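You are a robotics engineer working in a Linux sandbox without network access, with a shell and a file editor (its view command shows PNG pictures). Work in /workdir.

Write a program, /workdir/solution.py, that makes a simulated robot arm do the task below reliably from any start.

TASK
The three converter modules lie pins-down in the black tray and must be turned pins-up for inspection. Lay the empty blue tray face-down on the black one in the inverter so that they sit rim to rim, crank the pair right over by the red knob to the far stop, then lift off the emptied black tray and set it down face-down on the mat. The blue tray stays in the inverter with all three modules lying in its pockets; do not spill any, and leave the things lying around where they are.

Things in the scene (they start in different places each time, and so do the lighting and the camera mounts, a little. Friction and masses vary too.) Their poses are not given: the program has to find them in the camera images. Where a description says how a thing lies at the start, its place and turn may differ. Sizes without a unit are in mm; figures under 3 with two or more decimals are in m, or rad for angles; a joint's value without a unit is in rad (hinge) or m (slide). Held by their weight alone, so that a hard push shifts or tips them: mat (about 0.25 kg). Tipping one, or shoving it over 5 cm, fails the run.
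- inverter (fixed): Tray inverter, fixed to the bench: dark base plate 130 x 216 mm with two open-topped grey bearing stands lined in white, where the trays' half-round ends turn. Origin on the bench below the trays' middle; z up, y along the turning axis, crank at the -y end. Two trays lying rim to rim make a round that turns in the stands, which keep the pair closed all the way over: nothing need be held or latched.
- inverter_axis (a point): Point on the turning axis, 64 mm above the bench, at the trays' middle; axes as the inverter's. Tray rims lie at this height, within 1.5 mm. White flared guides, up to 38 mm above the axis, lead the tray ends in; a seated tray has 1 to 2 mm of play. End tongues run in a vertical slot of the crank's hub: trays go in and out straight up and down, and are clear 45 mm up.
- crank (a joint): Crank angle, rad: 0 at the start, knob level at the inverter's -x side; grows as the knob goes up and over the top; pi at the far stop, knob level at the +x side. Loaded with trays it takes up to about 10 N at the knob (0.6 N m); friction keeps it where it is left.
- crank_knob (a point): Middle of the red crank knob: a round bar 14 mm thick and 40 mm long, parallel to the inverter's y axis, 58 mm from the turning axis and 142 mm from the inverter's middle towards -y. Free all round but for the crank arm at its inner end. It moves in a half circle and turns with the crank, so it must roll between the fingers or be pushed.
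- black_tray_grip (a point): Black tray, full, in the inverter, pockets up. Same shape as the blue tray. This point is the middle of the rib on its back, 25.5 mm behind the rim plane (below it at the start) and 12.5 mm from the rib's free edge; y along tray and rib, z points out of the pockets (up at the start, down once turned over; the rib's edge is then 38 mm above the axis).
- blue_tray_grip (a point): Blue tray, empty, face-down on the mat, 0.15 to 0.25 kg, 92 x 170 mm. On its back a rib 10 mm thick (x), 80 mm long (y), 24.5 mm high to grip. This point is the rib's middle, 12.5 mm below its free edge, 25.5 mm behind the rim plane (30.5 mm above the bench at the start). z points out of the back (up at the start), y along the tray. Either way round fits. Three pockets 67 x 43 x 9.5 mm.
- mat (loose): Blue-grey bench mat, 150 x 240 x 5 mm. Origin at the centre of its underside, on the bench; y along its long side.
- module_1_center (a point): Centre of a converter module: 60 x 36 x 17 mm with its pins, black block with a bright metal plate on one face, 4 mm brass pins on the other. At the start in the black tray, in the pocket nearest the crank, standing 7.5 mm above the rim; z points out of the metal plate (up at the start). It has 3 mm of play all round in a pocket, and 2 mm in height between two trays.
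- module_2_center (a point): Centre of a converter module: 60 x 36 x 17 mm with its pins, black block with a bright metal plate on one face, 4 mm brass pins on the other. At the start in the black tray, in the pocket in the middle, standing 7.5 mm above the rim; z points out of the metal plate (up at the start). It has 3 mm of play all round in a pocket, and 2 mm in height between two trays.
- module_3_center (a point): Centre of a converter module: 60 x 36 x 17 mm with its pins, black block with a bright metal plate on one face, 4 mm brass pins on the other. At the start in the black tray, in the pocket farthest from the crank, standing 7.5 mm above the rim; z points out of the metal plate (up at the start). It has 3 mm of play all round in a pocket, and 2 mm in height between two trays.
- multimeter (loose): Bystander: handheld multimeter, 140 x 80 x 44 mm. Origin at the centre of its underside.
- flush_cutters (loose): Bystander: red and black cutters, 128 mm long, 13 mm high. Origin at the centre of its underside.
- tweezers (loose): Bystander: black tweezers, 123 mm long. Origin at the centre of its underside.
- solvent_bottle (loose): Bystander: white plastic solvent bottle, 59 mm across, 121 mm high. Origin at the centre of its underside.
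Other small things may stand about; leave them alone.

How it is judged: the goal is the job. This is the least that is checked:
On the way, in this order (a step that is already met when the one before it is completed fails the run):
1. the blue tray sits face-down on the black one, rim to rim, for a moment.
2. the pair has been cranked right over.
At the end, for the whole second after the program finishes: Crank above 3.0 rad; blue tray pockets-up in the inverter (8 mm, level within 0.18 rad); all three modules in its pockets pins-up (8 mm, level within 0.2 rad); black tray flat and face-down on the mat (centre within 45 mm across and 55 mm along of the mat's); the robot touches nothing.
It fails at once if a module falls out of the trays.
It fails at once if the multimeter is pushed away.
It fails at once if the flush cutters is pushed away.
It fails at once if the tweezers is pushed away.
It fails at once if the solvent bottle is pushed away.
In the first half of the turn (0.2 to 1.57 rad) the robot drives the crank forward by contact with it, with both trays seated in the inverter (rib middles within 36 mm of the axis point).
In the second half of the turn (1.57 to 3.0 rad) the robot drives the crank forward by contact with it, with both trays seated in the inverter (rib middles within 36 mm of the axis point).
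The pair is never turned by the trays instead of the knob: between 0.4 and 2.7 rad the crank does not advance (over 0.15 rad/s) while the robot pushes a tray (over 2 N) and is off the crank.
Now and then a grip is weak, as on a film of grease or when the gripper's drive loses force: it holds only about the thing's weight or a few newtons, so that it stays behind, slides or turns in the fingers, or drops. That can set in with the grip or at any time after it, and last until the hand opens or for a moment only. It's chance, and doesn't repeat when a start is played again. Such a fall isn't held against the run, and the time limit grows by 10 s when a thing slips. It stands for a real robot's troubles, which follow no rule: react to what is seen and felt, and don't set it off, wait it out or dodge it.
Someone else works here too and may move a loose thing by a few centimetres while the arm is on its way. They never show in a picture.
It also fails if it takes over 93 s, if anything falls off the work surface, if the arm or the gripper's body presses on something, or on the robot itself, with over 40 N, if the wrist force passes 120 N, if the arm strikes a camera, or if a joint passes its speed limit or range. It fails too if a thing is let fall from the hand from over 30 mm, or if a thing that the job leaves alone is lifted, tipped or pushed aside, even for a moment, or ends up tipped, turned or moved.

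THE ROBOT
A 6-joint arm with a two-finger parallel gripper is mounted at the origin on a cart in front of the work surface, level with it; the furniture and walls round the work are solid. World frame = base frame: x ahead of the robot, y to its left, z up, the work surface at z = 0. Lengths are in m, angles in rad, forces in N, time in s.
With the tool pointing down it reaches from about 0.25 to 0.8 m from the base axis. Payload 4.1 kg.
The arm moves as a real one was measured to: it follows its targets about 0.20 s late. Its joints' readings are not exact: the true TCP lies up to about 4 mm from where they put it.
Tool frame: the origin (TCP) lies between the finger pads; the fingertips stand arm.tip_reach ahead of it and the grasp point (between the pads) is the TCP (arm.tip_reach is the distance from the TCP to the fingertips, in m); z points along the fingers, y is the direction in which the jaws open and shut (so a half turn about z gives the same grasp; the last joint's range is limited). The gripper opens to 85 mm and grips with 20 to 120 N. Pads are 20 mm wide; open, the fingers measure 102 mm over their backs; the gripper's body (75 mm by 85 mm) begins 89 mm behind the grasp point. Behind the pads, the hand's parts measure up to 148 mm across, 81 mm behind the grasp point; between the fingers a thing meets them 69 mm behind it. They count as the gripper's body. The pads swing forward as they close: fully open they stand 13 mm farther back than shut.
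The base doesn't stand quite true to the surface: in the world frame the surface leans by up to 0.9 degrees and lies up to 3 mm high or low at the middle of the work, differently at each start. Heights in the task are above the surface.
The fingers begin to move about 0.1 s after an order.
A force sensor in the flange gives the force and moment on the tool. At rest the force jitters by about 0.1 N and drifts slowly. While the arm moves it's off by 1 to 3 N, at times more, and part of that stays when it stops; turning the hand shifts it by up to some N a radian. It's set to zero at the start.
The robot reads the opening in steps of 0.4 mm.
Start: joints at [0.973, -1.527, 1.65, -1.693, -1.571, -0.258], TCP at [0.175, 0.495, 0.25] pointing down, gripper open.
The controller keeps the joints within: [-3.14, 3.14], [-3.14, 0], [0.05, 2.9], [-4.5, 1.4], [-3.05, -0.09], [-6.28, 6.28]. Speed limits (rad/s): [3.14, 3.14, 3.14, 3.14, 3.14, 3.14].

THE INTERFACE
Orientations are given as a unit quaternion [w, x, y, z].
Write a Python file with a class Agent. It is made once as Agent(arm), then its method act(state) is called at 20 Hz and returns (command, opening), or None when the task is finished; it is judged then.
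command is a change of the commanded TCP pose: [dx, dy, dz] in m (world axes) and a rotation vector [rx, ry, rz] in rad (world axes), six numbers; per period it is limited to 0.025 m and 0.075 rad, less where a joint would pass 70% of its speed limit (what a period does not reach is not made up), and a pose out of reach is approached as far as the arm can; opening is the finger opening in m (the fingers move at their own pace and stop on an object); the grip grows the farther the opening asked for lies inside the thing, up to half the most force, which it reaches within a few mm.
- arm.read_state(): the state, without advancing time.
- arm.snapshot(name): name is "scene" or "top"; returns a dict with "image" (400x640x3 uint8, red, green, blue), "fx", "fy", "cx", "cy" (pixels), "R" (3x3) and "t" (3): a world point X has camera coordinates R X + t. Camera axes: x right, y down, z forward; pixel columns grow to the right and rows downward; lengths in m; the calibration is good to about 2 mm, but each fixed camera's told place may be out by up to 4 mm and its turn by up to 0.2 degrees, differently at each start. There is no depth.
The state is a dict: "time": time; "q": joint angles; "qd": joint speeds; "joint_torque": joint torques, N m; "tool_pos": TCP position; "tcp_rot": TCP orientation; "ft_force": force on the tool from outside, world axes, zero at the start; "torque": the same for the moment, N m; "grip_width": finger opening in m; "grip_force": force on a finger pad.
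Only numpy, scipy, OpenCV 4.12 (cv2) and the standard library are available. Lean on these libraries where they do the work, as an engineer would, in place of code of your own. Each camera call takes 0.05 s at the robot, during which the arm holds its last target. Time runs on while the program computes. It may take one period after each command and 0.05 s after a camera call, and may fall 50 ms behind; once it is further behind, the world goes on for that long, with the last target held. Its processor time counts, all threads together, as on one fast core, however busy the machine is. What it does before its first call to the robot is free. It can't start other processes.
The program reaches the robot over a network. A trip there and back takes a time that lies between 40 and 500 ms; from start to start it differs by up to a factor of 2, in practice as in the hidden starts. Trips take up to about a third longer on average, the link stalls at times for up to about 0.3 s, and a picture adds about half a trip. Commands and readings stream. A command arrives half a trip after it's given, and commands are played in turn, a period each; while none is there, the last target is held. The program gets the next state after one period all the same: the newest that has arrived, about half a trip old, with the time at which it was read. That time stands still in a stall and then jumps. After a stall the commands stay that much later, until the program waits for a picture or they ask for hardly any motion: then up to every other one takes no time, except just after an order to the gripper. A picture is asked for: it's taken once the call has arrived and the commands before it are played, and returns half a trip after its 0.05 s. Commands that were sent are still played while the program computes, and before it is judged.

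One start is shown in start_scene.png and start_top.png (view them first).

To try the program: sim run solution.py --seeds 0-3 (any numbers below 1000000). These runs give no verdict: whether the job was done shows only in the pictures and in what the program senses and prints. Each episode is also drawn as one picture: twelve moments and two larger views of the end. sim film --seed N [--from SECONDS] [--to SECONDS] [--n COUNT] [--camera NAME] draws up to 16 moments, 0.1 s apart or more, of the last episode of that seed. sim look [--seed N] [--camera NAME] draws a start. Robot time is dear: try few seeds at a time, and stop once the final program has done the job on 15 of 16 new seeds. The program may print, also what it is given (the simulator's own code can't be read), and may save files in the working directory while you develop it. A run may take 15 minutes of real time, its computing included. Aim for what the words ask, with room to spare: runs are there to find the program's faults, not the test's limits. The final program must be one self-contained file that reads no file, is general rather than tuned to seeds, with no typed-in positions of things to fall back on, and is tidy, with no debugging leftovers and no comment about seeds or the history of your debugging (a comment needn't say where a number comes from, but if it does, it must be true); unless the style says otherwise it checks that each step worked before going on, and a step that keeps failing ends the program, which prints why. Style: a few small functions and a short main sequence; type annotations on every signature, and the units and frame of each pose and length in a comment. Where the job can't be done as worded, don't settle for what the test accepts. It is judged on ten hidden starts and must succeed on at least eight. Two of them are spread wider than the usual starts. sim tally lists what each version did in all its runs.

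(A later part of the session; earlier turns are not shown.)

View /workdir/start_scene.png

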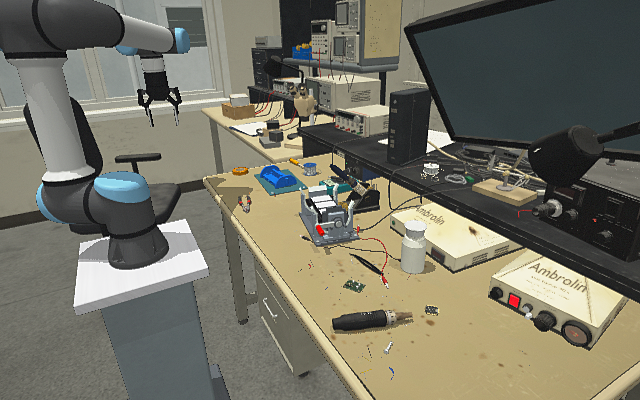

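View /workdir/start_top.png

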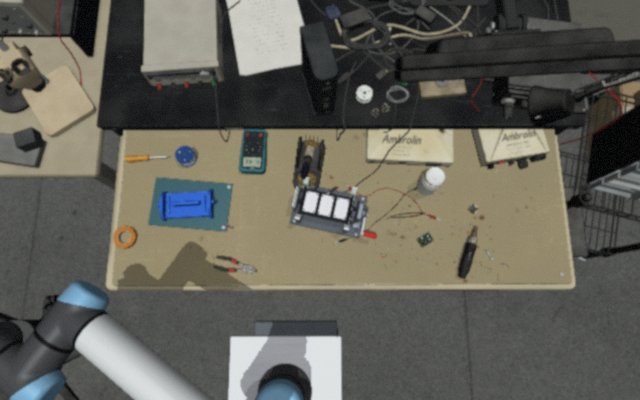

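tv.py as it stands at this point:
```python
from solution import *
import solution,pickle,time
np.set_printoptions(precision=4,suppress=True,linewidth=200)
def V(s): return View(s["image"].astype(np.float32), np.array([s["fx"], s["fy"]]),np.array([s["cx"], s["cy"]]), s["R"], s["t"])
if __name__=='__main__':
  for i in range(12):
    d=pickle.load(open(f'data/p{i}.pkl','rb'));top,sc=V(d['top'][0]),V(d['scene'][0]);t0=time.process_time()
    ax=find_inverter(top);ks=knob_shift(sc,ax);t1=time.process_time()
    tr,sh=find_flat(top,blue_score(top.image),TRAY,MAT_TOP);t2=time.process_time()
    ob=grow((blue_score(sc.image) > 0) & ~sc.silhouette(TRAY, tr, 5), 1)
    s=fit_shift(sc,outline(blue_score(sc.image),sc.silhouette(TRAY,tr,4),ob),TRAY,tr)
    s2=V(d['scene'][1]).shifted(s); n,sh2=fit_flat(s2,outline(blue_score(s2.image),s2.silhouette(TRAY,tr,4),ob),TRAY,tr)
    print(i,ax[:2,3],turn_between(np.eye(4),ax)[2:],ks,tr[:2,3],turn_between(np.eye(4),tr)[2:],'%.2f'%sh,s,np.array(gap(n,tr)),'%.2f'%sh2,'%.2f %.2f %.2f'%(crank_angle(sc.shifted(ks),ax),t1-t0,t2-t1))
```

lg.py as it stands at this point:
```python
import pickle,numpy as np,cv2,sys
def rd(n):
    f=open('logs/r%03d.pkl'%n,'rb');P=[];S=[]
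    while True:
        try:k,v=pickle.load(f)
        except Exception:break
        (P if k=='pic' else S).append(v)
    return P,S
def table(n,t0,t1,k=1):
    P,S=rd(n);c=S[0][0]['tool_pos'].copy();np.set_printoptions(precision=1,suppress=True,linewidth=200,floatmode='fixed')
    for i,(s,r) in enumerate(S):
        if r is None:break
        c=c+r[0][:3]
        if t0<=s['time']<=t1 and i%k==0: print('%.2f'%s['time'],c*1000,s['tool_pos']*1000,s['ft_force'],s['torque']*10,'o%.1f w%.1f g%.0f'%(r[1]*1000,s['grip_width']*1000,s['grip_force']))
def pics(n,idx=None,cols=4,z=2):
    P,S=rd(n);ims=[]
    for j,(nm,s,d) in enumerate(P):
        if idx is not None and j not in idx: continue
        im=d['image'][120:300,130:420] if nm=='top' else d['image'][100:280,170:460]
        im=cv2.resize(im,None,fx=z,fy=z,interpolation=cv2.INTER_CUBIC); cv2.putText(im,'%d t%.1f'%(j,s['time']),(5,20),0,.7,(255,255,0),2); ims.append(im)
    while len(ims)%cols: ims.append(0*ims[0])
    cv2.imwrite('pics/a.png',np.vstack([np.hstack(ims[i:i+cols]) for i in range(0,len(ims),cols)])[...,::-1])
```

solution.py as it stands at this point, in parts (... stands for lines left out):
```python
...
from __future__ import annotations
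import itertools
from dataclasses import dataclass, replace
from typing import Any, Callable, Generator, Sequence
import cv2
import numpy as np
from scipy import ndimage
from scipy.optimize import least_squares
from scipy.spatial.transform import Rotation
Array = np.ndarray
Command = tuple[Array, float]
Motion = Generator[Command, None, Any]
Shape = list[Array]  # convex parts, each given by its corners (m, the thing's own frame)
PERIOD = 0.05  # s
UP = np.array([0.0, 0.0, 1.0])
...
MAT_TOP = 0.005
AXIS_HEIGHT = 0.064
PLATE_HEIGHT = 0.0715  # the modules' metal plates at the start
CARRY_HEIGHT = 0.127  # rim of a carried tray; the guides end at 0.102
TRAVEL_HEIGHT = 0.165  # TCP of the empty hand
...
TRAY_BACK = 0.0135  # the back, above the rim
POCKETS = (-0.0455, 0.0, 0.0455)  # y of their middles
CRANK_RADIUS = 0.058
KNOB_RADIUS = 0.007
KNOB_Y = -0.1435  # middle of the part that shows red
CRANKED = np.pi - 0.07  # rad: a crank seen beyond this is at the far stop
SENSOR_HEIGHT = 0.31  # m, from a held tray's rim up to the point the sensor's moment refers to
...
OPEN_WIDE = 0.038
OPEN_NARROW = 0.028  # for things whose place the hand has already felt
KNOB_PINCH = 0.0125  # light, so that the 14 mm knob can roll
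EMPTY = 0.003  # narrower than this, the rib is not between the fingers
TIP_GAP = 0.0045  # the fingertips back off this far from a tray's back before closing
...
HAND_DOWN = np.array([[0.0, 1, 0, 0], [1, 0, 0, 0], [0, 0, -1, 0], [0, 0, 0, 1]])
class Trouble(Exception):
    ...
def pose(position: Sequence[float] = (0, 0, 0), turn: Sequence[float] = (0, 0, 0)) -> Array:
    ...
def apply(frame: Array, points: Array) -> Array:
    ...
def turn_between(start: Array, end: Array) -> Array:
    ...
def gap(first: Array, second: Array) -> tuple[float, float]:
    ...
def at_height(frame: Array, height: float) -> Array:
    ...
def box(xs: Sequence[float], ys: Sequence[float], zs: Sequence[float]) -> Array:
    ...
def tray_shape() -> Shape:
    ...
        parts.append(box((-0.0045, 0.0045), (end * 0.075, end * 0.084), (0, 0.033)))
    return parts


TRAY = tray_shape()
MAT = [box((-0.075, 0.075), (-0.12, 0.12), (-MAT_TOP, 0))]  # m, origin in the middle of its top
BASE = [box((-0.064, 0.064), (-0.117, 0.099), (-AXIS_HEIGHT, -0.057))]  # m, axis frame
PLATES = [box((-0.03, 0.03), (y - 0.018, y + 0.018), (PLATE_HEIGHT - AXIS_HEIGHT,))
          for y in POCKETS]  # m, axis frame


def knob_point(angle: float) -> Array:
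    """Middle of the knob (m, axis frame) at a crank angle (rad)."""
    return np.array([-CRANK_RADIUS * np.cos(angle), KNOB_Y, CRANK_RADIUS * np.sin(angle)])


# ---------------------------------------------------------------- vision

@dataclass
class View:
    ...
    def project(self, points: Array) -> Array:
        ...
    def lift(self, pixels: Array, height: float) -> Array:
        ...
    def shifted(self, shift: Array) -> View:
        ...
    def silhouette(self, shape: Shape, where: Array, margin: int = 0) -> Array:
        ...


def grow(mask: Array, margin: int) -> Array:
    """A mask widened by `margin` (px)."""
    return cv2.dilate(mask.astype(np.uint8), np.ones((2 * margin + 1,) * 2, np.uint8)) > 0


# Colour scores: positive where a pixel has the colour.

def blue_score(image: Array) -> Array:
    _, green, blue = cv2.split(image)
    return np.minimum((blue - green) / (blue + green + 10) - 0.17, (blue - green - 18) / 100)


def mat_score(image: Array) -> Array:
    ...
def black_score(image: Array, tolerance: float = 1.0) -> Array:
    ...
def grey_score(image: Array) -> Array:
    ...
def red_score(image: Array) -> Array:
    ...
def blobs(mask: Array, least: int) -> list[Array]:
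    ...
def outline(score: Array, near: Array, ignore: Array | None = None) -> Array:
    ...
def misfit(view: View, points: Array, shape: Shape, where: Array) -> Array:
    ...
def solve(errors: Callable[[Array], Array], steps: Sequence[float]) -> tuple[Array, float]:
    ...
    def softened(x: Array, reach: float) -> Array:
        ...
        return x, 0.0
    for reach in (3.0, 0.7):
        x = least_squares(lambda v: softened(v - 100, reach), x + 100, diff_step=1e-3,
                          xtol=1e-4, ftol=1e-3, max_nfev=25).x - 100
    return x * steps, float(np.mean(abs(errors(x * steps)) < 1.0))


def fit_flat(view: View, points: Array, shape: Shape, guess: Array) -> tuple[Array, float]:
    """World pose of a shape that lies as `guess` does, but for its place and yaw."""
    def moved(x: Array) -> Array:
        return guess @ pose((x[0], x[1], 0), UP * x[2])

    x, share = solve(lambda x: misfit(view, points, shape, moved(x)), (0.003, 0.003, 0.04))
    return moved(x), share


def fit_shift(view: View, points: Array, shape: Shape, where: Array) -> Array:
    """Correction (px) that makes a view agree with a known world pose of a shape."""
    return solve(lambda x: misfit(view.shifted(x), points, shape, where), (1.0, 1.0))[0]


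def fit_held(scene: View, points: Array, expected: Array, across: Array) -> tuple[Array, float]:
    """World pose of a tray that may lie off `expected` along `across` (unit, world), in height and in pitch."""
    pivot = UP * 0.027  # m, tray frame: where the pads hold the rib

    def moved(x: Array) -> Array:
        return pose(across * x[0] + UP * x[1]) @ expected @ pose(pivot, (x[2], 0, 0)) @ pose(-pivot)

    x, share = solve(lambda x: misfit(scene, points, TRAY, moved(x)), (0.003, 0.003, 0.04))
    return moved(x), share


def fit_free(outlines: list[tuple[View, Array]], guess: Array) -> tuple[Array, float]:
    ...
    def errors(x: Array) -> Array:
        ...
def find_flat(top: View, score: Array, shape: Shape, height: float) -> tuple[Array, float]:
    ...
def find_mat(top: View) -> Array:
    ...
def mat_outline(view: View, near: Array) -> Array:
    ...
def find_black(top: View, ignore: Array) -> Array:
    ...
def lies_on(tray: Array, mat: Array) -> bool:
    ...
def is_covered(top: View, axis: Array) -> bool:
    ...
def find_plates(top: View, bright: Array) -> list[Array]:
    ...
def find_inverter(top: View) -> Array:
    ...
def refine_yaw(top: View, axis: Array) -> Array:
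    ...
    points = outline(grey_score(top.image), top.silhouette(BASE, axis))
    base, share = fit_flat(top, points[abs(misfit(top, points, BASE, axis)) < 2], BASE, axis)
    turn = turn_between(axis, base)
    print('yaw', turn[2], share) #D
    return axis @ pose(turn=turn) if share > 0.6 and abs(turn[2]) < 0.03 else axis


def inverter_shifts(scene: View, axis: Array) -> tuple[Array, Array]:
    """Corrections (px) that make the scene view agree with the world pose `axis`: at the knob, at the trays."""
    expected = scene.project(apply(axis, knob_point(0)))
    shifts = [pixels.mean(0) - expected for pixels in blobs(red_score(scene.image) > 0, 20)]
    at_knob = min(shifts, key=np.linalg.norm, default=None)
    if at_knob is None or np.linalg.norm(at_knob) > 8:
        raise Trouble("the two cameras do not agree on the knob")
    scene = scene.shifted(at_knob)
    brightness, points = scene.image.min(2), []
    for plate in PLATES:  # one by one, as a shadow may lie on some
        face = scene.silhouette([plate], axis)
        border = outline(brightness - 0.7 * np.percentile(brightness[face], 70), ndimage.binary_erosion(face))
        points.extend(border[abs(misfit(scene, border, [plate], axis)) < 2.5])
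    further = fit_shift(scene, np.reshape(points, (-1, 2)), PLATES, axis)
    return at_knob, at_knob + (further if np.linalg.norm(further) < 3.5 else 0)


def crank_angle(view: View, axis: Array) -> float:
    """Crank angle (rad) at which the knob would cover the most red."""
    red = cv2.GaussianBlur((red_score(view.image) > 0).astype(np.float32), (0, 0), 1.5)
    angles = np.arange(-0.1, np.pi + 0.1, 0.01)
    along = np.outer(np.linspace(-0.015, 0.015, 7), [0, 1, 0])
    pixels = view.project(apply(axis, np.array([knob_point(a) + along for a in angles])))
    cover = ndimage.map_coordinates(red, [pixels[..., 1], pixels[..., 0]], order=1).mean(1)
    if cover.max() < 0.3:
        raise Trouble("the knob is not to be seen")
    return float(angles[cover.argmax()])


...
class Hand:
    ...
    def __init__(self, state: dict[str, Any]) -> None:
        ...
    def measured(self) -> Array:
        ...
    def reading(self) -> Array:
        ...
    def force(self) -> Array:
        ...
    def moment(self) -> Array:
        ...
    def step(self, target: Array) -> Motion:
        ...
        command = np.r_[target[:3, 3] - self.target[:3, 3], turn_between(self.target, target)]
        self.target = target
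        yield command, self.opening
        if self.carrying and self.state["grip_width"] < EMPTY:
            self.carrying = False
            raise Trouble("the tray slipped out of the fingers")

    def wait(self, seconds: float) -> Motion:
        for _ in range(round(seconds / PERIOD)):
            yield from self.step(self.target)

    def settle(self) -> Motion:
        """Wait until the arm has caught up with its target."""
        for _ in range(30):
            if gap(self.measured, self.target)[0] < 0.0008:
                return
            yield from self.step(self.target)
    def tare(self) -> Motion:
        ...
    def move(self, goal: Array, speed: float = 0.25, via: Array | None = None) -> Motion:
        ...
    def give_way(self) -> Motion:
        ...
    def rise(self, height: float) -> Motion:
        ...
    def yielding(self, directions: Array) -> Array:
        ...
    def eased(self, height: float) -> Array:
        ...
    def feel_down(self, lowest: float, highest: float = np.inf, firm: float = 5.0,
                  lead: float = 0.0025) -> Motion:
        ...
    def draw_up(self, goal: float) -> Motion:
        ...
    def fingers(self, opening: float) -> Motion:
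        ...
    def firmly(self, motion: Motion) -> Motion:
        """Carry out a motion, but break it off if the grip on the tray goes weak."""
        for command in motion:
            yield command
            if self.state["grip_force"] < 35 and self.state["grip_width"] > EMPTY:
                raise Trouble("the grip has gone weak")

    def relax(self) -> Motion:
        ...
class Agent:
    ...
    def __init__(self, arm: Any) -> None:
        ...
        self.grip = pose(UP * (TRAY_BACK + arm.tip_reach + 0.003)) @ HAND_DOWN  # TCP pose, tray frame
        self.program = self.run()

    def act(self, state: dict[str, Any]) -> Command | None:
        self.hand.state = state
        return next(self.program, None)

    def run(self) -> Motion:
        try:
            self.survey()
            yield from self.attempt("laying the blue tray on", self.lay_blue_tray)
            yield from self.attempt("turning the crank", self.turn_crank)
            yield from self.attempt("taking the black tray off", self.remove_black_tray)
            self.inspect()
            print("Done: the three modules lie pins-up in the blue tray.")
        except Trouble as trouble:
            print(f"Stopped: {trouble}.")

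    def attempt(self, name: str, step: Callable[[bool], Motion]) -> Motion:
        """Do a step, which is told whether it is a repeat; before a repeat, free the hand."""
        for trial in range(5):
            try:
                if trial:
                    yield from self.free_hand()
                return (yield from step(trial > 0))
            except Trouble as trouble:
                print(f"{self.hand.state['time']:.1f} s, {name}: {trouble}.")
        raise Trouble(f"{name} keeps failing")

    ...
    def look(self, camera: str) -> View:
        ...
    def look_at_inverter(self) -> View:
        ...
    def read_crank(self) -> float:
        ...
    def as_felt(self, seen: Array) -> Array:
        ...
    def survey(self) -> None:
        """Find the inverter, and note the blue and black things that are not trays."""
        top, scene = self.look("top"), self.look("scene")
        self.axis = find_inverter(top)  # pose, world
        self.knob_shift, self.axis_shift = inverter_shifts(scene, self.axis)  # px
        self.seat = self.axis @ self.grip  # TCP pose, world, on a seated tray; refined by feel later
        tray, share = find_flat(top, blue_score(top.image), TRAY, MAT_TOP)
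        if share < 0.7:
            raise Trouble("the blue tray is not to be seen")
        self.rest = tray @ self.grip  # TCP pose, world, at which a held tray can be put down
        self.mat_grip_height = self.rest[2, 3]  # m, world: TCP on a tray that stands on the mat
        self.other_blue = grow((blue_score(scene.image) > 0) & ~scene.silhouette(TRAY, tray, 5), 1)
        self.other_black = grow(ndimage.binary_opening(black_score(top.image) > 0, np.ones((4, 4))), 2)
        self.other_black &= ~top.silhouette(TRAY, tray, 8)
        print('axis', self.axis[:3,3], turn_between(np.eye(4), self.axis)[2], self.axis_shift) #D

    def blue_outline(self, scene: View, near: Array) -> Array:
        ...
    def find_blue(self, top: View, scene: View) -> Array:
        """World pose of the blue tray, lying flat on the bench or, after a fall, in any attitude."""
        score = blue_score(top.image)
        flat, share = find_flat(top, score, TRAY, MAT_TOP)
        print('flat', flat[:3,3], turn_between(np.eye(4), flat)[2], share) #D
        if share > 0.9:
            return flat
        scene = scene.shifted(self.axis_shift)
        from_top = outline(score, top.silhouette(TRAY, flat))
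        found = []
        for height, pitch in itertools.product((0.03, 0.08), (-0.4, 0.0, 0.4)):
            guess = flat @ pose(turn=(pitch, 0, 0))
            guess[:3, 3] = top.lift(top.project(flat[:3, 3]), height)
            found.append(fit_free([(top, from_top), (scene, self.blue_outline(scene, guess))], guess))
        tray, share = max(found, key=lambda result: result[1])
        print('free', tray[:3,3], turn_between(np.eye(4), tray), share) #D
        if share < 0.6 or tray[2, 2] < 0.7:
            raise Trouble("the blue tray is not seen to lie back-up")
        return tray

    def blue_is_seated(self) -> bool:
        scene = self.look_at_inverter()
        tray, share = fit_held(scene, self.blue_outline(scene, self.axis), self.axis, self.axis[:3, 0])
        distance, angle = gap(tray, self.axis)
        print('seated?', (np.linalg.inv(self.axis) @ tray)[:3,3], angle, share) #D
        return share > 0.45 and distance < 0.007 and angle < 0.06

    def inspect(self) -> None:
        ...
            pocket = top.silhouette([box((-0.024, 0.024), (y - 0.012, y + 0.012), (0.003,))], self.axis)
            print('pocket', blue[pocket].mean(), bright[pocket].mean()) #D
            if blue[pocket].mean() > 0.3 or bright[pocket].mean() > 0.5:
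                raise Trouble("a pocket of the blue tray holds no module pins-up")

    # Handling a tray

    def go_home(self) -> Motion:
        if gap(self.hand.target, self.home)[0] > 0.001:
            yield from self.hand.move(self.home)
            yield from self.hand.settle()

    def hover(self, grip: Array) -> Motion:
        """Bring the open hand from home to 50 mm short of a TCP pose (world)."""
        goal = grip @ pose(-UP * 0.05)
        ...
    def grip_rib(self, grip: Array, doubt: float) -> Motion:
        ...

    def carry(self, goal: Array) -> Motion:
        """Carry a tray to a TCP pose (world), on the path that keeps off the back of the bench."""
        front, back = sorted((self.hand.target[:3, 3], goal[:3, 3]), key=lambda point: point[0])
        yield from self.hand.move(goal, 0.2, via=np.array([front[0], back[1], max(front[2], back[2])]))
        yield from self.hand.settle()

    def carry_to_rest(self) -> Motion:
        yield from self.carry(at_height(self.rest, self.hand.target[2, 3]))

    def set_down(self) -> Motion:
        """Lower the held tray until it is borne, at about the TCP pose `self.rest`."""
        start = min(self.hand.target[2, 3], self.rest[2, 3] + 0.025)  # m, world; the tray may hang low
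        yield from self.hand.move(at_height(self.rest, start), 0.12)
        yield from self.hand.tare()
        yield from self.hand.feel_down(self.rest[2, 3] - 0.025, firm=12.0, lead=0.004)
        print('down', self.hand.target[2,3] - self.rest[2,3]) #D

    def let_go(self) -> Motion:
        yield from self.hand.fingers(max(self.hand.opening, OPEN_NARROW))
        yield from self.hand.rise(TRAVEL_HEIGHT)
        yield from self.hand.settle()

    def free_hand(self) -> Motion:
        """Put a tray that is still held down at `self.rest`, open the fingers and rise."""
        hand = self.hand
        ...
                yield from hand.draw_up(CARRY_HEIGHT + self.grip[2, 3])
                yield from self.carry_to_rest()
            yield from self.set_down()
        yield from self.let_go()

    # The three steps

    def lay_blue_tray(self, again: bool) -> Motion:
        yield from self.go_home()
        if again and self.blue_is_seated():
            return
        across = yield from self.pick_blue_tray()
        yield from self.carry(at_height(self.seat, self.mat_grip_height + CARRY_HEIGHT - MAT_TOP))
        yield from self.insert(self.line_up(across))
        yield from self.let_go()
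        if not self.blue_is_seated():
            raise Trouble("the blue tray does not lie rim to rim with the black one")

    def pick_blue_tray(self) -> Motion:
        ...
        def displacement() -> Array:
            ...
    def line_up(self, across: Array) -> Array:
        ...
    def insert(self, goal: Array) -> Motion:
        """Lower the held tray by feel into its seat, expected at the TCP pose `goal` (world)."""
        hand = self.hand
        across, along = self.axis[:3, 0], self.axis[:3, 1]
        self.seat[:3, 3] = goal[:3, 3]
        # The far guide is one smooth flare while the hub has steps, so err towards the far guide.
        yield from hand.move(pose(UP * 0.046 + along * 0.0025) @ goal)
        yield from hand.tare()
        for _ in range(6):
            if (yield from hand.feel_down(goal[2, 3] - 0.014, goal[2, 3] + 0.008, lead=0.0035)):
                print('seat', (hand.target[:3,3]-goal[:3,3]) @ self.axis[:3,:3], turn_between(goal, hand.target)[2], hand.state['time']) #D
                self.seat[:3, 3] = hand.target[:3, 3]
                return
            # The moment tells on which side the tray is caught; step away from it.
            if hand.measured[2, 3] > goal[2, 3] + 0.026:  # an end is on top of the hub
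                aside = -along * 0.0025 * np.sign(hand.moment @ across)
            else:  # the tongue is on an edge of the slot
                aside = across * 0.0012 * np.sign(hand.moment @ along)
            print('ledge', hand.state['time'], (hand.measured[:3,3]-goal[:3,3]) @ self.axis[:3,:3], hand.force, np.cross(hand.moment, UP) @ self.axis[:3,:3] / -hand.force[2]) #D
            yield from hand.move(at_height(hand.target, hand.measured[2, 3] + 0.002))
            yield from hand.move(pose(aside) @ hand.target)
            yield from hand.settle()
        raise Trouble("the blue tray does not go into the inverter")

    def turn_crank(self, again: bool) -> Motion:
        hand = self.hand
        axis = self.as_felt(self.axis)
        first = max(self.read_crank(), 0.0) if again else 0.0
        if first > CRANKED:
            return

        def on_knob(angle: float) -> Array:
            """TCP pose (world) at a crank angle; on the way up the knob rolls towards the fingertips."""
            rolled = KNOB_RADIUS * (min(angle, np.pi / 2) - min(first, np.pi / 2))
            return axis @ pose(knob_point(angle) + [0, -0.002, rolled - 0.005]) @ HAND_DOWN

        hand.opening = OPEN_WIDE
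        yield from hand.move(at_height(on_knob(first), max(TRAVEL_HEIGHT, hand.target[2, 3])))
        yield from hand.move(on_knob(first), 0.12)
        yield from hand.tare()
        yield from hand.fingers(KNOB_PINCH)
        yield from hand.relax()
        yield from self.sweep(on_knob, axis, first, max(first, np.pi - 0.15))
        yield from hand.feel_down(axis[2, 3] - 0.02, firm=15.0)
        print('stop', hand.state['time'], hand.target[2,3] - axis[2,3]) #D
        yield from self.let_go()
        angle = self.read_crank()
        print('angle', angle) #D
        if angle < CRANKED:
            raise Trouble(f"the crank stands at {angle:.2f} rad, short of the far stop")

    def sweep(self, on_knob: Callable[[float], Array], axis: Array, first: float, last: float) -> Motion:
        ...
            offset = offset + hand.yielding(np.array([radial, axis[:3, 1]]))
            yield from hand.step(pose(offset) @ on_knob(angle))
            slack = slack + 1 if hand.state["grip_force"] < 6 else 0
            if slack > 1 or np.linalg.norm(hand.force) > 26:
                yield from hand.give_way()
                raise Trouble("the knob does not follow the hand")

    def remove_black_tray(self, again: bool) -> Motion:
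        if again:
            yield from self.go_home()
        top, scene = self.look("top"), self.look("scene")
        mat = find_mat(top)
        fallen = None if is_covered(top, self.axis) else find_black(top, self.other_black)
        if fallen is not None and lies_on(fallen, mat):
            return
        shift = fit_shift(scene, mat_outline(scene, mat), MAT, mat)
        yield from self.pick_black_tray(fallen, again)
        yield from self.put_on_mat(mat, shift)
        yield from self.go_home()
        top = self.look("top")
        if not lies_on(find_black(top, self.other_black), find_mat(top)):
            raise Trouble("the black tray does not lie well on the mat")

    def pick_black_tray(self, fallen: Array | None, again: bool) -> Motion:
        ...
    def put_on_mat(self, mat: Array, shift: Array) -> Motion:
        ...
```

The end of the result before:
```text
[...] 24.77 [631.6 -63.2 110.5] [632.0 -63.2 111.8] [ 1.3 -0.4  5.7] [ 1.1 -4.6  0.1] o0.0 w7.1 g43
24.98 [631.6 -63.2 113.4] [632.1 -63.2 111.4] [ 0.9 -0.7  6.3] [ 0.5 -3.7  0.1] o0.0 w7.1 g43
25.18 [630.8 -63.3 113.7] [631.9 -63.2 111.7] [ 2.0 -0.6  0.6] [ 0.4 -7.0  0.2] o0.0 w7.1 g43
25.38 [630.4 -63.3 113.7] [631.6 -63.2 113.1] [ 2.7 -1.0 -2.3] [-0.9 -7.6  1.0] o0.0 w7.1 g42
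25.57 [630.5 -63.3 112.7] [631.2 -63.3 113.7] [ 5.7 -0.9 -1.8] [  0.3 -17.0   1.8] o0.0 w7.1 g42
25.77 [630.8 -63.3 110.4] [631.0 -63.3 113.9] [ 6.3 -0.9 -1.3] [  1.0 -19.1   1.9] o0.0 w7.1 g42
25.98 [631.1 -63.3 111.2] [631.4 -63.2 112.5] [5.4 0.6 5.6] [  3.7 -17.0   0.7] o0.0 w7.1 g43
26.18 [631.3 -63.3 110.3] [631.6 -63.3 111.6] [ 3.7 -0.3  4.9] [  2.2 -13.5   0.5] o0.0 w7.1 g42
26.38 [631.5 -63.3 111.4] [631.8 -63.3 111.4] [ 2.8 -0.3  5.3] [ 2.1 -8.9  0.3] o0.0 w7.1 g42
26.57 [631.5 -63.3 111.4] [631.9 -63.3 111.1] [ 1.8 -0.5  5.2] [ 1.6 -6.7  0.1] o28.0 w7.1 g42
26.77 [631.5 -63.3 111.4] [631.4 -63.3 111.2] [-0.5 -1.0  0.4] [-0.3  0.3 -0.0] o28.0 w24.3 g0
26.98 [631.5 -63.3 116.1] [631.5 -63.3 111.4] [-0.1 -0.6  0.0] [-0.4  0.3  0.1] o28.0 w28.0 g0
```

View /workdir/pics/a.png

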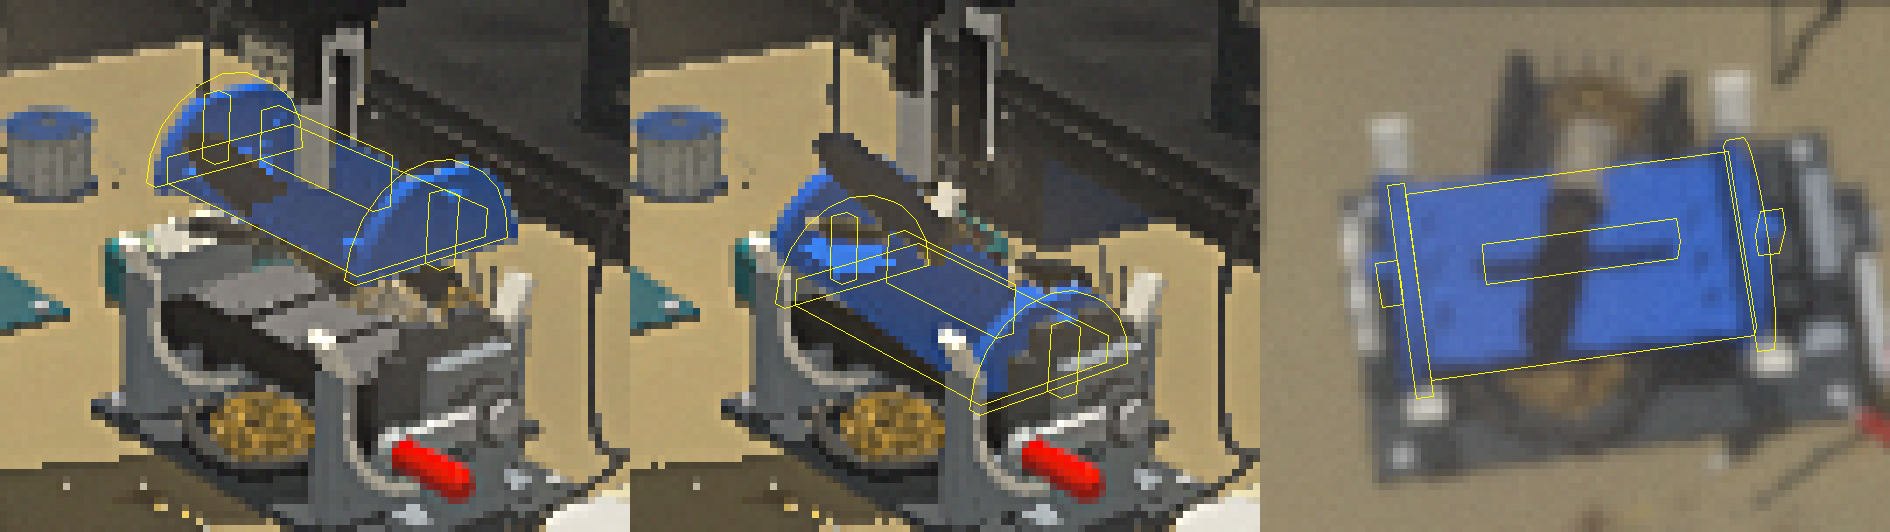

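```bash
cd /workdir; python3 - <<'E'
s=open('solution.py').read()
def rep(a,b):
    global s
    assert s.count(a)==1,(s.count(a),a)
    s=s.replace(a,b)
def between(a,b,new):
    global s
    i=s.index(a);j=s.index(b,i) if b else len(s);s=s[:i]+new+s[j:]
between("def inverter_shifts(","def crank_angle",'''def knob_shift(scene: View, axis: Array) -> Array:
    """Correction (px) that puts the unturned knob of the world pose `axis` where the view shows it."""
    expected = scene.project(apply(axis, knob_point(0)))
    shifts = [pixels.mean(0) - expected for pixels in blobs(red_score(scene.image) > 0, 20)]
    shift = min(shifts, key=np.linalg.norm, default=None)
    if shift is None or np.linalg.norm(shift) > 8:
        raise Trouble("the two cameras do not agree on the knob")
    return shift


def plate_shift(scene: View, axis: Array, near: Array) -> Array:
    """Correction (px), about `near`, that lays the modules' edges on the steps from bright to dark."""
    light = np.log(scene.image.min(2) + 20)  # in logarithms a shadow leaves the steps as they are
    shifts = near + np.array(list(itertools.product(np.arange(-3, 3.5, 0.15), repeat=2)))

    def along_edges(margin: float) -> Array:
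        """Light on lines `margin` (m) outside the 60 x 36 mm plates, for every shift."""
        ring = [(x, side * (0.018 + margin)) for x in np.linspace(-0.027, 0.027, 19) for side in (-1, 1)]
        ring += [(side * (0.03 + margin), y) for y in np.linspace(-0.015, 0.015, 21) for side in (-1, 1)]
        points = np.array([(x, y + pocket, PLATE_HEIGHT - AXIS_HEIGHT) for x, y in ring for pocket in POCKETS])
        pixels = shifts[:, None] + scene.project(apply(axis, points))
        return ndimage.map_coordinates(light, [pixels[..., 1], pixels[..., 0]], order=1)

    contrast = np.clip(along_edges(-0.003) - along_edges(0.003), -0.2, 0.8).mean(1)
    return np.average(shifts, 0, weights=np.maximum(contrast - 0.9 * contrast.max(), 1e-9))


''')
between("PLATES = [box","\n\ndef knob_point","")
rep("        self.knob_shift, self.axis_shift = inverter_shifts(scene, self.axis)  # px\n","        self.knob_shift = knob_shift(scene, self.axis)  # px\n        self.axis_shift = plate_shift(scene, self.axis, self.knob_shift)  # px\n")
rep('self.state["grip_force"] < 35','self.state["grip_force"] < FIRM_GRIP')
rep("CRANKED = ","FIRM_GRIP = 52.0  # N on a pad; a sound grip on the rib reads about 62\nCRANKED = ")
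rep("share > 0.45 and distance","share > 0.35 and distance")
rep('''            # The moment tells on which side the tray is caught; step away from it.
''','''            # Step away from the side on which the tray is caught, as force and moment tell it.
''')
rep('''                aside = across * 0.0012 * np.sign(hand.moment @ along)
''','''                aside = across * 0.0012 * np.sign(hand.force @ across + hand.moment @ along / 0.25)
''')
between("        from_top = outline(score","        tray, share = max(found",'''        guesses = [pose(UP * 0.008) @ self.axis @ pose(turn=(pitch, 0, 0)) for pitch in (-0.12, 0.12)]
        for height, pitch in itertools.product((0.03, 0.08), (-0.4, 0.0, 0.4) if share else ()):
            guesses.append(flat @ pose(turn=(pitch, 0, 0)))
            guesses[-1][:3, 3] = top.lift(top.project(flat[:3, 3]), height)
        found = [fit_free([(top, outline(score, top.silhouette(TRAY, guess))),
                           (scene, self.blue_outline(scene, guess))], guess) for guess in guesses]
''')
rep("if share < 0.6 or tray[2, 2] < 0.7","if share < 0.45 or tray[2, 2] < 0.7")
open('solution.py','w').write(s)
E
python3 - <<'E'
from tv import *
from lg import rd
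for n in range(3,33):
    P,S=rd(n);ev=[];t0=None
    for s,r in S:
        if r is None: break
        if r[1]==0 and s['grip_force']>55 and t0 is None: t0=s['time']
        if r[1]>0: t0=None
        if t0 and s['grip_force']<59: ev.append((round(s['time'],1),round(s['time']-t0,1),round(s['grip_force'])))
    if ev: print(n,len(ev),ev[0],ev[-1],min(e[2] for e in ev))
class A:
    tip_reach=.019
    def __init__(s,P,S):s.P=P;s.S=S;s.i=0
    def read_state(s):return s.S[0][0]
    def snapshot(s,n):s.i+=1;return s.P[s.i-1][2]
for n,j in ((32,10),(8,10),(13,11),(31,None)):
    P,S=rd(n);a=Agent(A(P,S));t=time.process_time();a.survey();print('survey',time.process_time()-t)
    j=[k for k,p in enumerate(P) if p[0]=='top'][2];t=time.process_time()
    print(np.linalg.inv(a.axis)[:3]@a.find_blue(V(P[j][2]),V(P[j+1][2]))[:,3],time.process_time()-t)
E
```

```text
10 2 (8.3, 1.0, 55) (8.3, 1.0, 10) 10
12 2 (39.1, 2.0, 10) (39.2, 2.0, 52) 10
20 9 (6.9, 0.3, 13) (7.3, 0.7, 15) 13
28 21 (8.0, 0.3, 7) (9.0, 1.3, 11) 7
32 348 (8.5, 0.4, 40) (26.4, 18.2, 42) 38
yaw -0.0022690329410710273 0.8721461187214612
axis [ 0.6359 -0.0663  0.064 ] 0.14978788550574834 [ 0.9834 -0.218 ]
survey 0.5591756089999997
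flat [0. 0. 0.] 0.0 0.0
free [ 0.6328 -0.062   0.0734] [0.1053 0.1565 0.1577] 0.5821205821205822
[-0.0024  0.0047  0.0094] 0.09385210599999994
yaw 0.0008958982106065597 0.9252336448598131
axis [ 0.471  -0.0953  0.064 ] 0.0144672635071934 [ 0.2915 -0.1379]
survey 0.47415224499999997
flat [ 0.4828 -0.1008  0.005 ] 0.00780860902782508 0.5769230769230769
free [ 0.469  -0.0961  0.077 ] [-0.1675 -0.0103 -0.011 ] 0.8794871794871795
[-0.002  -0.0008  0.013 ] 0.4156566009999998
yaw -0.010295536147522731 0.9519230769230769
axis [ 0.5614 -0.2051  0.064 ] 0.09404721707261889 [0.3688 1.6198]
survey 0.5476659049999997
flat [ 0.5769 -0.2152  0.005 ] 0.11012184346447076 0.7476190476190476
free [ 0.5618 -0.2068  0.0639] [-0.0073  0.0462  0.0967] 0.7741935483870968
[ 0.0003 -0.0017 -0.0001] 0.4238577990000003
yaw 0.011440765774460154 0.8693693693693694
axis [ 0.4511 -0.05    0.064 ] 0.0904121633997019 [0.6377 1.5894]
survey 0.5642067590000002
flat [0.4988 0.2193 0.005 ] -0.032300997914320034 0.9897959183673469
[ 0.0718  0.2639 -0.059 ] 0.01282292500000004
```

```bash
cd /workdir; python3 - <<'E'
s=open('solution.py').read()
def rep(a,b):
    global s
    assert s.count(a)==1,(s.count(a),a)
    s=s.replace(a,b)
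rep('''            raise Trouble("the blue tray is not seen to lie back-up")
''','''            raise Trouble("the blue tray is not seen to lie back-up")
        if gap(tray, self.axis)[0] < 0.02:  # between the guides it can only be pitched
            pitch = turn_between(self.axis, tray) @ self.axis[:3, 0]
            tray[:3, :3] = (self.axis @ pose(turn=(pitch, 0, 0)))[:3, :3]
''')
rep('''        for trial in range(5):''','''        reason = ""
        for trial in range(5):''')
rep('''                print(f"{self.hand.state['time']:.1f} s, {name}: {trouble}.")
        raise Trouble(f"{name} keeps failing")''','''                reason = str(trouble)
                print(f"{self.hand.state['time']:.1f} s, {name}: {reason}.")
        raise Trouble(f"{name} keeps failing: {reason}")''')
rep('''"""World pose of a tray that may lie off `expected` along `across` (unit, world), in height and in pitch."""''','''"""World pose of a tray that may be off `expected` along `across` (unit, world), up and in pitch."""''')
rep("# Colour scores: positive where a pixel has the colour.","# Colour scores: positive where a pixel has the colour.")
rep('''def fit_flat(''','''# The fit_ functions return a pose together with that share.

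def fit_flat(''')
i=s.index("def fit_shift(");j=s.index("def fit_held(");blk=s[i:j];s=s[:i]+s[j:]
rep("# The fit_ functions return a pose together with that share.\n\n",blk+"# The next four return a pose together with the share of the outline that fits.\n\n")
rep("    def wait(self, seconds: float) -> Motion:\n        for _ in range(round(seconds / PERIOD)):\n            yield from self.step(self.target)\n\n","")
rep("    def go_home(self) -> Motion:\n",'    def go_home(self) -> Motion:\n        """Clear the cameras\' view."""\n')
rep("    def carry_to_rest(self) -> Motion:\n",'    def carry_to_rest(self) -> Motion:\n        """Carry the tray level to above the TCP pose `self.rest`."""\n')
rep("    def let_go(self) -> Motion:\n",'    def let_go(self) -> Motion:\n        """Open the fingers and rise clear."""\n')
rep("    def blue_is_seated(self) -> bool:\n",'    def blue_is_seated(self) -> bool:\n        """Whether the blue tray is seen face-down and level at the axis."""\n')
rep("    def run(self) -> Motion:\n",'    def run(self) -> Motion:\n        """The main sequence."""\n')
rep("    def lay_blue_tray(self, again: bool) -> Motion:\n",'    def lay_blue_tray(self, again: bool) -> Motion:\n        """Step 1: the blue tray onto the black one, rim to rim."""\n')
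rep("    def turn_crank(self, again: bool) -> Motion:\n",'    def turn_crank(self, again: bool) -> Motion:\n        """Step 2: the knob over the top and down onto the far stop."""\n')
rep("    def remove_black_tray(self, again: bool) -> Motion:\n",'    def remove_black_tray(self, again: bool) -> Motion:\n        """Step 3: the black tray out of the inverter and face-down onto the mat."""\n')
rep('''        axis = self.as_felt(self.axis)
        first = max(self.read_crank(), 0.0) if again else 0.0
''','''        axis = self.as_felt(self.axis)  # pose, world
        first = max(self.read_crank(), 0.0) if again else 0.0  # rad
''')
open('dev.py','w').write(s)
open('solution.py','w').write(''.join(l for l in s.splitlines(True) if not l.rstrip().endswith('#D')))
E
python3 -m pyflakes solution.py 2>&1 | head; awk 'length>112{print FILENAME": "FNR": "length}' solution.py; grep -n "print" solution.py; wc -l solution.py; sed -n 325,690p solution.py
```

```bash
cd /workdir; sim run solution.py --seeds 41,151 | grep -v drawn
```

```text
603:            print("Done: the three modules lie pins-up in the blue tray.")
605:            print(f"Stopped: {trouble}.")
617:                print(f"{self.hand.state['time']:.1f} s, {name}: {reason}.")
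926 solution.py
    corners = apply(np.linalg.inv(mat) @ tray, box((-0.046, 0.046), (-0.075, 0.075), (0,)))
    return bool(np.all(abs(corners[:, :2]) < MAT[0][:, :2].max(0)))


def is_covered(top: View, axis: Array) -> bool:
    """Whether the turned-over blue tray, at the world pose `axis`, is still hidden by the black one."""
    face = top.silhouette([box((-0.034, 0.034), (-0.066, 0.066), (0,))], axis)
    return bool(np.mean(blue_score(top.image)[face] > 0) < 0.15)


def find_plates(top: View, bright: Array) -> list[Array]:
    """World x, y (m) of the whole module plates in the mask `bright`."""
    plates = []
    for pixels in blobs(bright, 150):
        ground = top.lift(pixels, PLATE_HEIGHT)[:, :2]
        sides = np.sqrt(12 * np.linalg.eigvalsh(np.cov(ground.T)))
        if np.all(abs(sides - [0.036, 0.06]) < 0.005):
            plates.append(ground.mean(0))
    return plates


def find_inverter(top: View) -> Array:
    """World pose of the axis frame, from the red knob and any two of the three bright plates."""
    knobs = [top.lift(pixels.mean(0), AXIS_HEIGHT)[:2] for pixels in blobs(red_score(top.image) > 0, 30)]
    brightness, found = top.image.min(2), []
    for level in range(65, 200, 15):
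        pairs = itertools.permutations(find_plates(top, brightness > level), 2)
        for knob, plates, ys in itertools.product(knobs, pairs, itertools.combinations(POCKETS, 2)):
            # Points of the plane as complex numbers, so that a turn is a product.
            model = np.array([[0, ys[0]], [0, ys[1]], knob_point(0)[:2]]) @ [1, 1j]
            seen = np.array([*plates, knob]) @ [1, 1j]
            yaw = np.angle(np.vdot(model - model.mean(), seen - seen.mean()))
            origins = seen - model * np.exp(1j * yaw)
            if abs(origins - origins.mean()).max() < 0.003:
                found.append([origins[:2].real.mean(), origins[:2].imag.mean(), yaw])
    if not found:
        raise Trouble("the inverter with its modules is not to be seen")
    x, y, yaw = np.median(found, 0)
    return refine_yaw(top, pose((x, y, AXIS_HEIGHT), UP * yaw))


def refine_yaw(top: View, axis: Array) -> Array:
    """The axis frame's world pose, yawed to the long edges of the base plate."""
    points = outline(grey_score(top.image), top.silhouette(BASE, axis))
    base, share = fit_flat(top, points[abs(misfit(top, points, BASE, axis)) < 2], BASE, axis)
    turn = turn_between(axis, base)
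    return axis @ pose(turn=turn) if share > 0.6 and abs(turn[2]) < 0.03 else axis


def knob_shift(scene: View, axis: Array) -> Array:
    """Correction (px) that puts the unturned knob of the world pose `axis` where the view shows it."""
    expected = scene.project(apply(axis, knob_point(0)))
    shifts = [pixels.mean(0) - expected for pixels in blobs(red_score(scene.image) > 0, 20)]
    shift = min(shifts, key=np.linalg.norm, default=None)
    if shift is None or np.linalg.norm(shift) > 8:
        raise Trouble("the two cameras do not agree on the knob")
    return shift


def plate_shift(scene: View, axis: Array, near: Array) -> Array:
    """Correction (px), about `near`, that lays the modules' edges on the steps from bright to dark."""
    light = np.log(scene.image.min(2) + 20)  # in logarithms a shadow leaves the steps as they are
    shifts = near + np.array(list(itertools.product(np.arange(-3, 3.5, 0.15), repeat=2)))

    def along_edges(margin: float) -> Array:
        """Light on lines `margin` (m) outside the 60 x 36 mm plates, for every shift."""
        ring = [(x, side * (0.018 + margin)) for x in np.linspace(-0.027, 0.027, 19) for side in (-1, 1)]
        ring += [(side * (0.03 + margin), y) for y in np.linspace(-0.015, 0.015, 21) for side in (-1, 1)]
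        points = np.array([(x, y + pocket, PLATE_HEIGHT - AXIS_HEIGHT) for x, y in ring for pocket in POCKETS])
        pixels = shifts[:, None] + scene.project(apply(axis, points))
        return ndimage.map_coordinates(light, [pixels[..., 1], pixels[..., 0]], order=1)

    contrast = np.clip(along_edges(-0.003) - along_edges(0.003), -0.2, 0.8).mean(1)
    return np.average(shifts, 0, weights=np.maximum(contrast - 0.9 * contrast.max(), 1e-9))


def crank_angle(view: View, axis: Array) -> float:
    """Crank angle (rad) at which the knob would cover the most red."""
    red = cv2.GaussianBlur((red_score(view.image) > 0).astype(np.float32), (0, 0), 1.5)
    angles = np.arange(-0.1, np.pi + 0.1, 0.01)
    along = np.outer(np.linspace(-0.015, 0.015, 7), [0, 1, 0])
    pixels = view.project(apply(axis, np.array([knob_point(a) + along for a in angles])))
    cover = ndimage.map_coordinates(red, [pixels[..., 1], pixels[..., 0]], order=1).mean(1)
    if cover.max() < 0.3:
        raise Trouble("the knob is not to be seen")
    return float(angles[cover.argmax()])


# ---------------------------------------------------------------- motion

class Hand:
    """Motions of the tool, as generators that yield one command per period."""

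    def __init__(self, state: dict[str, Any]) -> None:
        self.state = state
        self.target = self.measured  # commanded TCP pose, world
        self.opening = OPEN_WIDE  # m
        self.bias = np.zeros(6)  # `reading` without contact
        self.carrying = False

    @property
    def measured(self) -> Array:
        """TCP pose, world."""
        turn = Rotation.from_quat(np.roll(self.state["tcp_rot"], -1))
        return pose(self.state["tool_pos"], turn.as_rotvec())

    @property
    def reading(self) -> Array:
        """Force (N) and moment (N m) as the sensor gives them, world axes."""
        return np.r_[self.state["ft_force"], self.state["torque"]]

    @property
    def force(self) -> Array:
        """Contact force on the tool (N, world axes)."""
        return (self.reading - self.bias)[:3]

    @property
    def moment(self) -> Array:
        """Contact moment (N m, world axes) about the middle of a held tray's rim plane."""
        return (self.reading - self.bias)[3:] + np.cross(UP * SENSOR_HEIGHT, self.force)

    def step(self, target: Array) -> Motion:
        """Command a TCP pose (world) for one period."""
        command = np.r_[target[:3, 3] - self.target[:3, 3], turn_between(self.target, target)]
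        self.target = target
        yield command, self.opening
        if self.carrying and self.state["grip_width"] < EMPTY:
            self.carrying = False
            raise Trouble("the tray slipped out of the fingers")

    def settle(self) -> Motion:
        """Wait until the arm has caught up with its target."""
        for _ in range(30):
            if gap(self.measured, self.target)[0] < 0.0008:
                return
            yield from self.step(self.target)

    def tare(self) -> Motion:
        """Come to rest and zero the force; only to be used out of contact."""
        yield from self.settle()
        readings = []
        for _ in range(3):
            yield from self.step(self.target)
            readings.append(self.reading)
        self.bias = np.mean(readings, 0)

    def move(self, goal: Array, speed: float = 0.25, via: Array | None = None) -> Motion:
        """Go to a TCP pose (world) at a mean `speed` (m/s), bending towards `via` (m, world)."""
        start, first, last = self.target, self.target[:3, 3], goal[:3, 3]
        via = (first + last) / 2 if via is None else via
        turn = turn_between(start, goal)
        length = np.linalg.norm(via - first) + np.linalg.norm(last - via)
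        seconds = max(length / speed, 2.2 * np.sqrt(length), np.linalg.norm(turn) / 0.6, 0.2)
        limit = np.linalg.norm(self.force) + 18  # N
        for u in np.linspace(0, 1, int(seconds / PERIOD) + 2)[1:]:
            u = u * u * (3 - 2 * u)
            target = pose(turn=u * turn) @ start
            target[:3, 3] = (1 - u) ** 2 * first + 2 * u * (1 - u) * via + u * u * last
            yield from self.step(target)
            if np.linalg.norm(self.force) > limit:
                yield from self.give_way()
                raise Trouble("the hand ran into something")

    def give_way(self) -> Motion:
        """Draw the target back to where the tool is."""
        offset = self.measured[:3, 3] - self.target[:3, 3]
        count = int(np.linalg.norm(offset) / 0.012) + 1
        for _ in range(count):
            yield from self.step(pose(offset / count) @ self.target)

    def rise(self, height: float) -> Motion:
        """Go straight up to at least this TCP height (m, world)."""
        if self.target[2, 3] < height:
            yield from self.move(at_height(self.target, height))

    def yielding(self, directions: Array) -> Array:
        """One period's shift (m, world) that eases the force along the given unit rows."""
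        force = directions @ self.force
        excess = force - np.clip(force, -2.0, 2.0)
        return np.clip(excess * 0.00015, -0.006, 0.006) * PERIOD @ directions

    def eased(self, height: float) -> Array:
        """The target at a new height (m, world), shifted and yawed away from what the load meets."""
        load = np.r_[self.force[:2], self.moment[2]]  # N, N, N m
        # A moment that a push on one end explains calls for a shift, not a turn.
        slack = np.array([1.0, 1.0, 0.04 + 0.08 * np.linalg.norm(self.force[:2])])
        fastest = np.array([0.003, 0.003, 0.02])  # m/s, m/s, rad/s
        rate = np.clip((load - np.clip(load, -slack, slack)) * [0.0003, 0.0003, 0.08], -fastest, fastest)
        target = pose(turn=UP * rate[2] * PERIOD) @ self.target
        target[:3, 3] = [*(self.target[:2, 3] + rate[:2] * PERIOD), height]
        return target

    def feel_down(self, lowest: float, highest: float = np.inf, firm: float = 5.0,
                  lead: float = 0.0025) -> Motion:
        """Sink until borne with `firm` (N); return whether that was below `highest`.

        `lowest` and `highest` are TCP heights (m, world). Above `highest` the hand slides off
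        slopes and stops only on a ledge. The target stays within `lead` (m) of the tool,
        which bounds the force however late the link is.
        """
        reached, stuck, level = np.inf, 0, 0
        while stuck < 30 and level < 6:
            height, force = self.measured[2, 3], self.force
            borne = force[2] > firm
            level = level + 1 if borne and np.linalg.norm(force[:2]) < 0.45 * force[2] else 0
            if borne and height < highest and (level or stuck > 10):
                yield from self.step(at_height(self.target, height))
                return True
            if height < lowest:
                raise Trouble("nothing was felt where something should be")
            reached, stuck = (height, 0) if height < reached - 0.0005 else (reached, stuck + 1)
            sunk = max(self.target[2, 3] - 0.001, height - (0.0013 if borne else lead))
            yield from self.step(self.eased(sunk))
        return False

    def draw_up(self, goal: float) -> Motion:
        """Lift to a TCP height (m, world), yielding sideways and pulling only gently."""
        for _ in range(120):
            if self.target[2, 3] >= goal:
                return
            lead = 0.0015 if self.force[2] < -12 else 0.012  # m
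            yield from self.step(self.eased(min(self.target[2, 3] + 0.002, self.measured[2, 3] + lead)))
        self.carrying = False
        yield from self.give_way()
        raise Trouble("the tray is stuck")

    def fingers(self, opening: float) -> Motion:
        """Order an opening (m) and wait until the fingers have moved and stopped."""
        self.opening, self.carrying = opening, False
        widths = [self.state["grip_width"]]
        for _ in range(30):
            stamp = self.state["time"]
            yield from self.step(self.target)
            if self.state["time"] > stamp:
                widths.append(self.state["grip_width"])
            begun = abs(widths[-1] - widths[0]) > 0.002 or abs(widths[-1] - opening) < 0.002
            if begun and len(widths) > 3 and np.ptp(widths[-3:]) < 0.0005:
                return

    def firmly(self, motion: Motion) -> Motion:
        """Carry out a motion, but break it off if the grip on the tray goes weak."""
        for command in motion:
            yield command
            if self.state["grip_force"] < FIRM_GRIP and self.state["grip_width"] > EMPTY:
                raise Trouble("the grip has gone weak")

    def relax(self) -> Motion:
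        """Yield sideways until the grip no longer strains the arm."""
        for _ in range(30):
            if np.linalg.norm(self.force[:2]) < 4:
                return
            yield from self.step(pose(self.yielding(np.eye(3)[:2])) @ self.target)


# ---------------------------------------------------------------- the job

class Agent:
    """The job: lay the blue tray on, crank the pair over, take the black tray off."""

    def __init__(self, arm: Any) -> None:
        self.arm = arm
        self.hand = Hand(arm.read_state())
        self.home = self.hand.target  # TCP pose, world: out of both cameras' way
        self.grip = pose(UP * (TRAY_BACK + arm.tip_reach + 0.003)) @ HAND_DOWN  # TCP pose, tray frame
        self.program = self.run()

    def act(self, state: dict[str, Any]) -> Command | None:
        self.hand.state = state
        return next(self.program, None)

    def run(self) -> Motion:
        """The main sequence."""
        try:
            self.survey()
            yield from self.attempt("laying the blue tray on", self.lay_blue_tray)
            yield from self.attempt("turning the crank", self.turn_crank)
            yield from self.attempt("taking the black tray off", self.remove_black_tray)
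            self.inspect()
            print("Done: the three modules lie pins-up in the blue tray.")
        except Trouble as trouble:
            print(f"Stopped: {trouble}.")

    def attempt(self, name: str, step: Callable[[bool], Motion]) -> Motion:
        """Do a step, which is told whether it is a repeat; before a repeat, free the hand."""
        reason = ""
        for trial in range(5):
            try:
                if trial:
                    yield from self.free_hand()
                return (yield from step(trial > 0))
            except Trouble as trouble:
                reason = str(trouble)
                print(f"{self.hand.state['time']:.1f} s, {name}: {reason}.")
        raise Trouble(f"{name} keeps failing: {reason}")

    # Looking

    def look(self, camera: str) -> View:
        shot = self.arm.snapshot(camera)
        return View(shot["image"].astype(np.float32), np.array([shot["fx"], shot["fy"]]),
                    np.array([shot["cx"], shot["cy"]]), shot["R"], shot["t"])

    def look_at_inverter(self) -> View:
        """A scene picture, corrected so that it agrees with the top camera at the inverter."""
        return self.look("scene").shifted(self.axis_shift)

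    def read_crank(self) -> float:
        """Crank angle (rad), by sight."""
        return crank_angle(self.look("scene").shifted(self.knob_shift), self.axis)

    def as_felt(self, seen: Array) -> Array:
        """A world pose from the cameras, shifted by what the arm's readings were off at the seat."""
        return pose(self.seat[:3, 3] - (self.axis @ self.grip)[:3, 3]) @ seen

    def survey(self) -> None:
        """Find the inverter, and note the blue and black things that are not trays."""
        top, scene = self.look("top"), self.look("scene")
        self.axis = find_inverter(top)  # pose, world
        self.knob_shift = knob_shift(scene, self.axis)  # px
        self.axis_shift = plate_shift(scene, self.axis, self.knob_shift)  # px
        self.seat = self.axis @ self.grip  # TCP pose, world, on a seated tray; refined by feel later
        tray, share = find_flat(top, blue_score(top.image), TRAY, MAT_TOP)
        if share < 0.7:
            raise Trouble("the blue tray is not to be seen")
        self.rest = tray @ self.grip  # TCP pose, world, at which a held tray can be put down
        self.mat_grip_height = self.rest[2, 3]  # m, world: TCP on a tray that stands on the mat
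        self.other_blue = grow((blue_score(scene.image) > 0) & ~scene.silhouette(TRAY, tray, 5), 1)
        self.other_black = grow(ndimage.binary_opening(black_score(top.image) > 0, np.ones((4, 4))), 2)
        self.other_black &= ~top.silhouette(TRAY, tray, 8)

    def blue_outline(self, scene: View, near: Array) -> Array:
        """Outline (px) of the blue tray in a scene picture, given about its world pose."""
        return outline(blue_score(scene.image), scene.silhouette(TRAY, near, 4), self.other_blue)

    def find_blue(self, top: View, scene: View) -> Array:
        """World pose of the blue tray, lying flat on the bench or, after a fall, in any attitude."""
        score = blue_score(top.image)
        flat, share = find_flat(top, score, TRAY, MAT_TOP)
        if share > 0.9:
            return flat
        scene = scene.shifted(self.axis_shift)
        guesses = [pose(UP * 0.008) @ self.axis @ pose(turn=(pitch, 0, 0)) for pitch in (-0.12, 0.12)]
        for height, pitch in itertools.product((0.03, 0.08), (-0.4, 0.0, 0.4) if share else ()):
            guesses.append(flat @ pose(turn=(pitch, 0, 0)))
            guesses[-1][:3, 3] = top.lift(top.project(flat[:3, 3]), height)
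        found = [fit_free([(top, outline(score, top.silhouette(TRAY, guess))),
                           (scene, self.blue_outline(scene, guess))], guess) for guess in guesses]
        tray, share = max(found, key=lambda result: result[1])
        if share < 0.45 or tray[2, 2] < 0.7:
            raise Trouble("the blue tray is not seen to lie back-up")
        if gap(tray, self.axis)[0] < 0.02:  # between the guides it can only be pitched
            pitch = turn_between(self.axis, tray) @ self.axis[:3, 0]
            tray[:3, :3] = (self.axis @ pose(turn=(pitch, 0, 0)))[:3, :3]
        return tray

    def blue_is_seated(self) -> bool:
        """Whether the blue tray is seen face-down and level at the axis."""
        scene = self.look_at_inverter()
        tray, share = fit_held(scene, self.blue_outline(scene, self.axis), self.axis, self.axis[:3, 0])
        distance, angle = gap(tray, self.axis)
        return share > 0.35 and distance < 0.007 and angle < 0.06

    def inspect(self) -> None:
        """Check that each pocket of the blue tray shows a module with its bright plate down."""
        top = self.look("top")
        blue, bright = blue_score(top.image) > 0, top.image.min(2) > 140
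```

```text
seed 41: ran (42.08 s, 0.13 s of it while the program computed)
  peaks (forces smoothed over 0.04 s; joint_speed as a share of its limit): {'wrist_N': 112.65, 'joint_speed': 0.28}
  printed:
    29.7 s, turning the crank: the knob does not follow the hand.
    31.9 s, turning the crank: the hand ran into something.
    34.8 s, turning the crank: the hand ran into something.
    37.7 s, turning the crank: the hand ran into something.
    40.7 s, turning the crank: the hand ran into something.
    Stopped: turning the crank keeps failing: the hand ran into something.
seed 151: ran (49.73 s, 0.4 s of it while the program computed)
  peaks (forces smoothed over 0.04 s; joint_speed as a share of its limit): {'wrist_N': 35.35, 'joint_speed': 0.28}
  printed:
    Done: the three modules lie pins-up in the blue tray.
2 run
```

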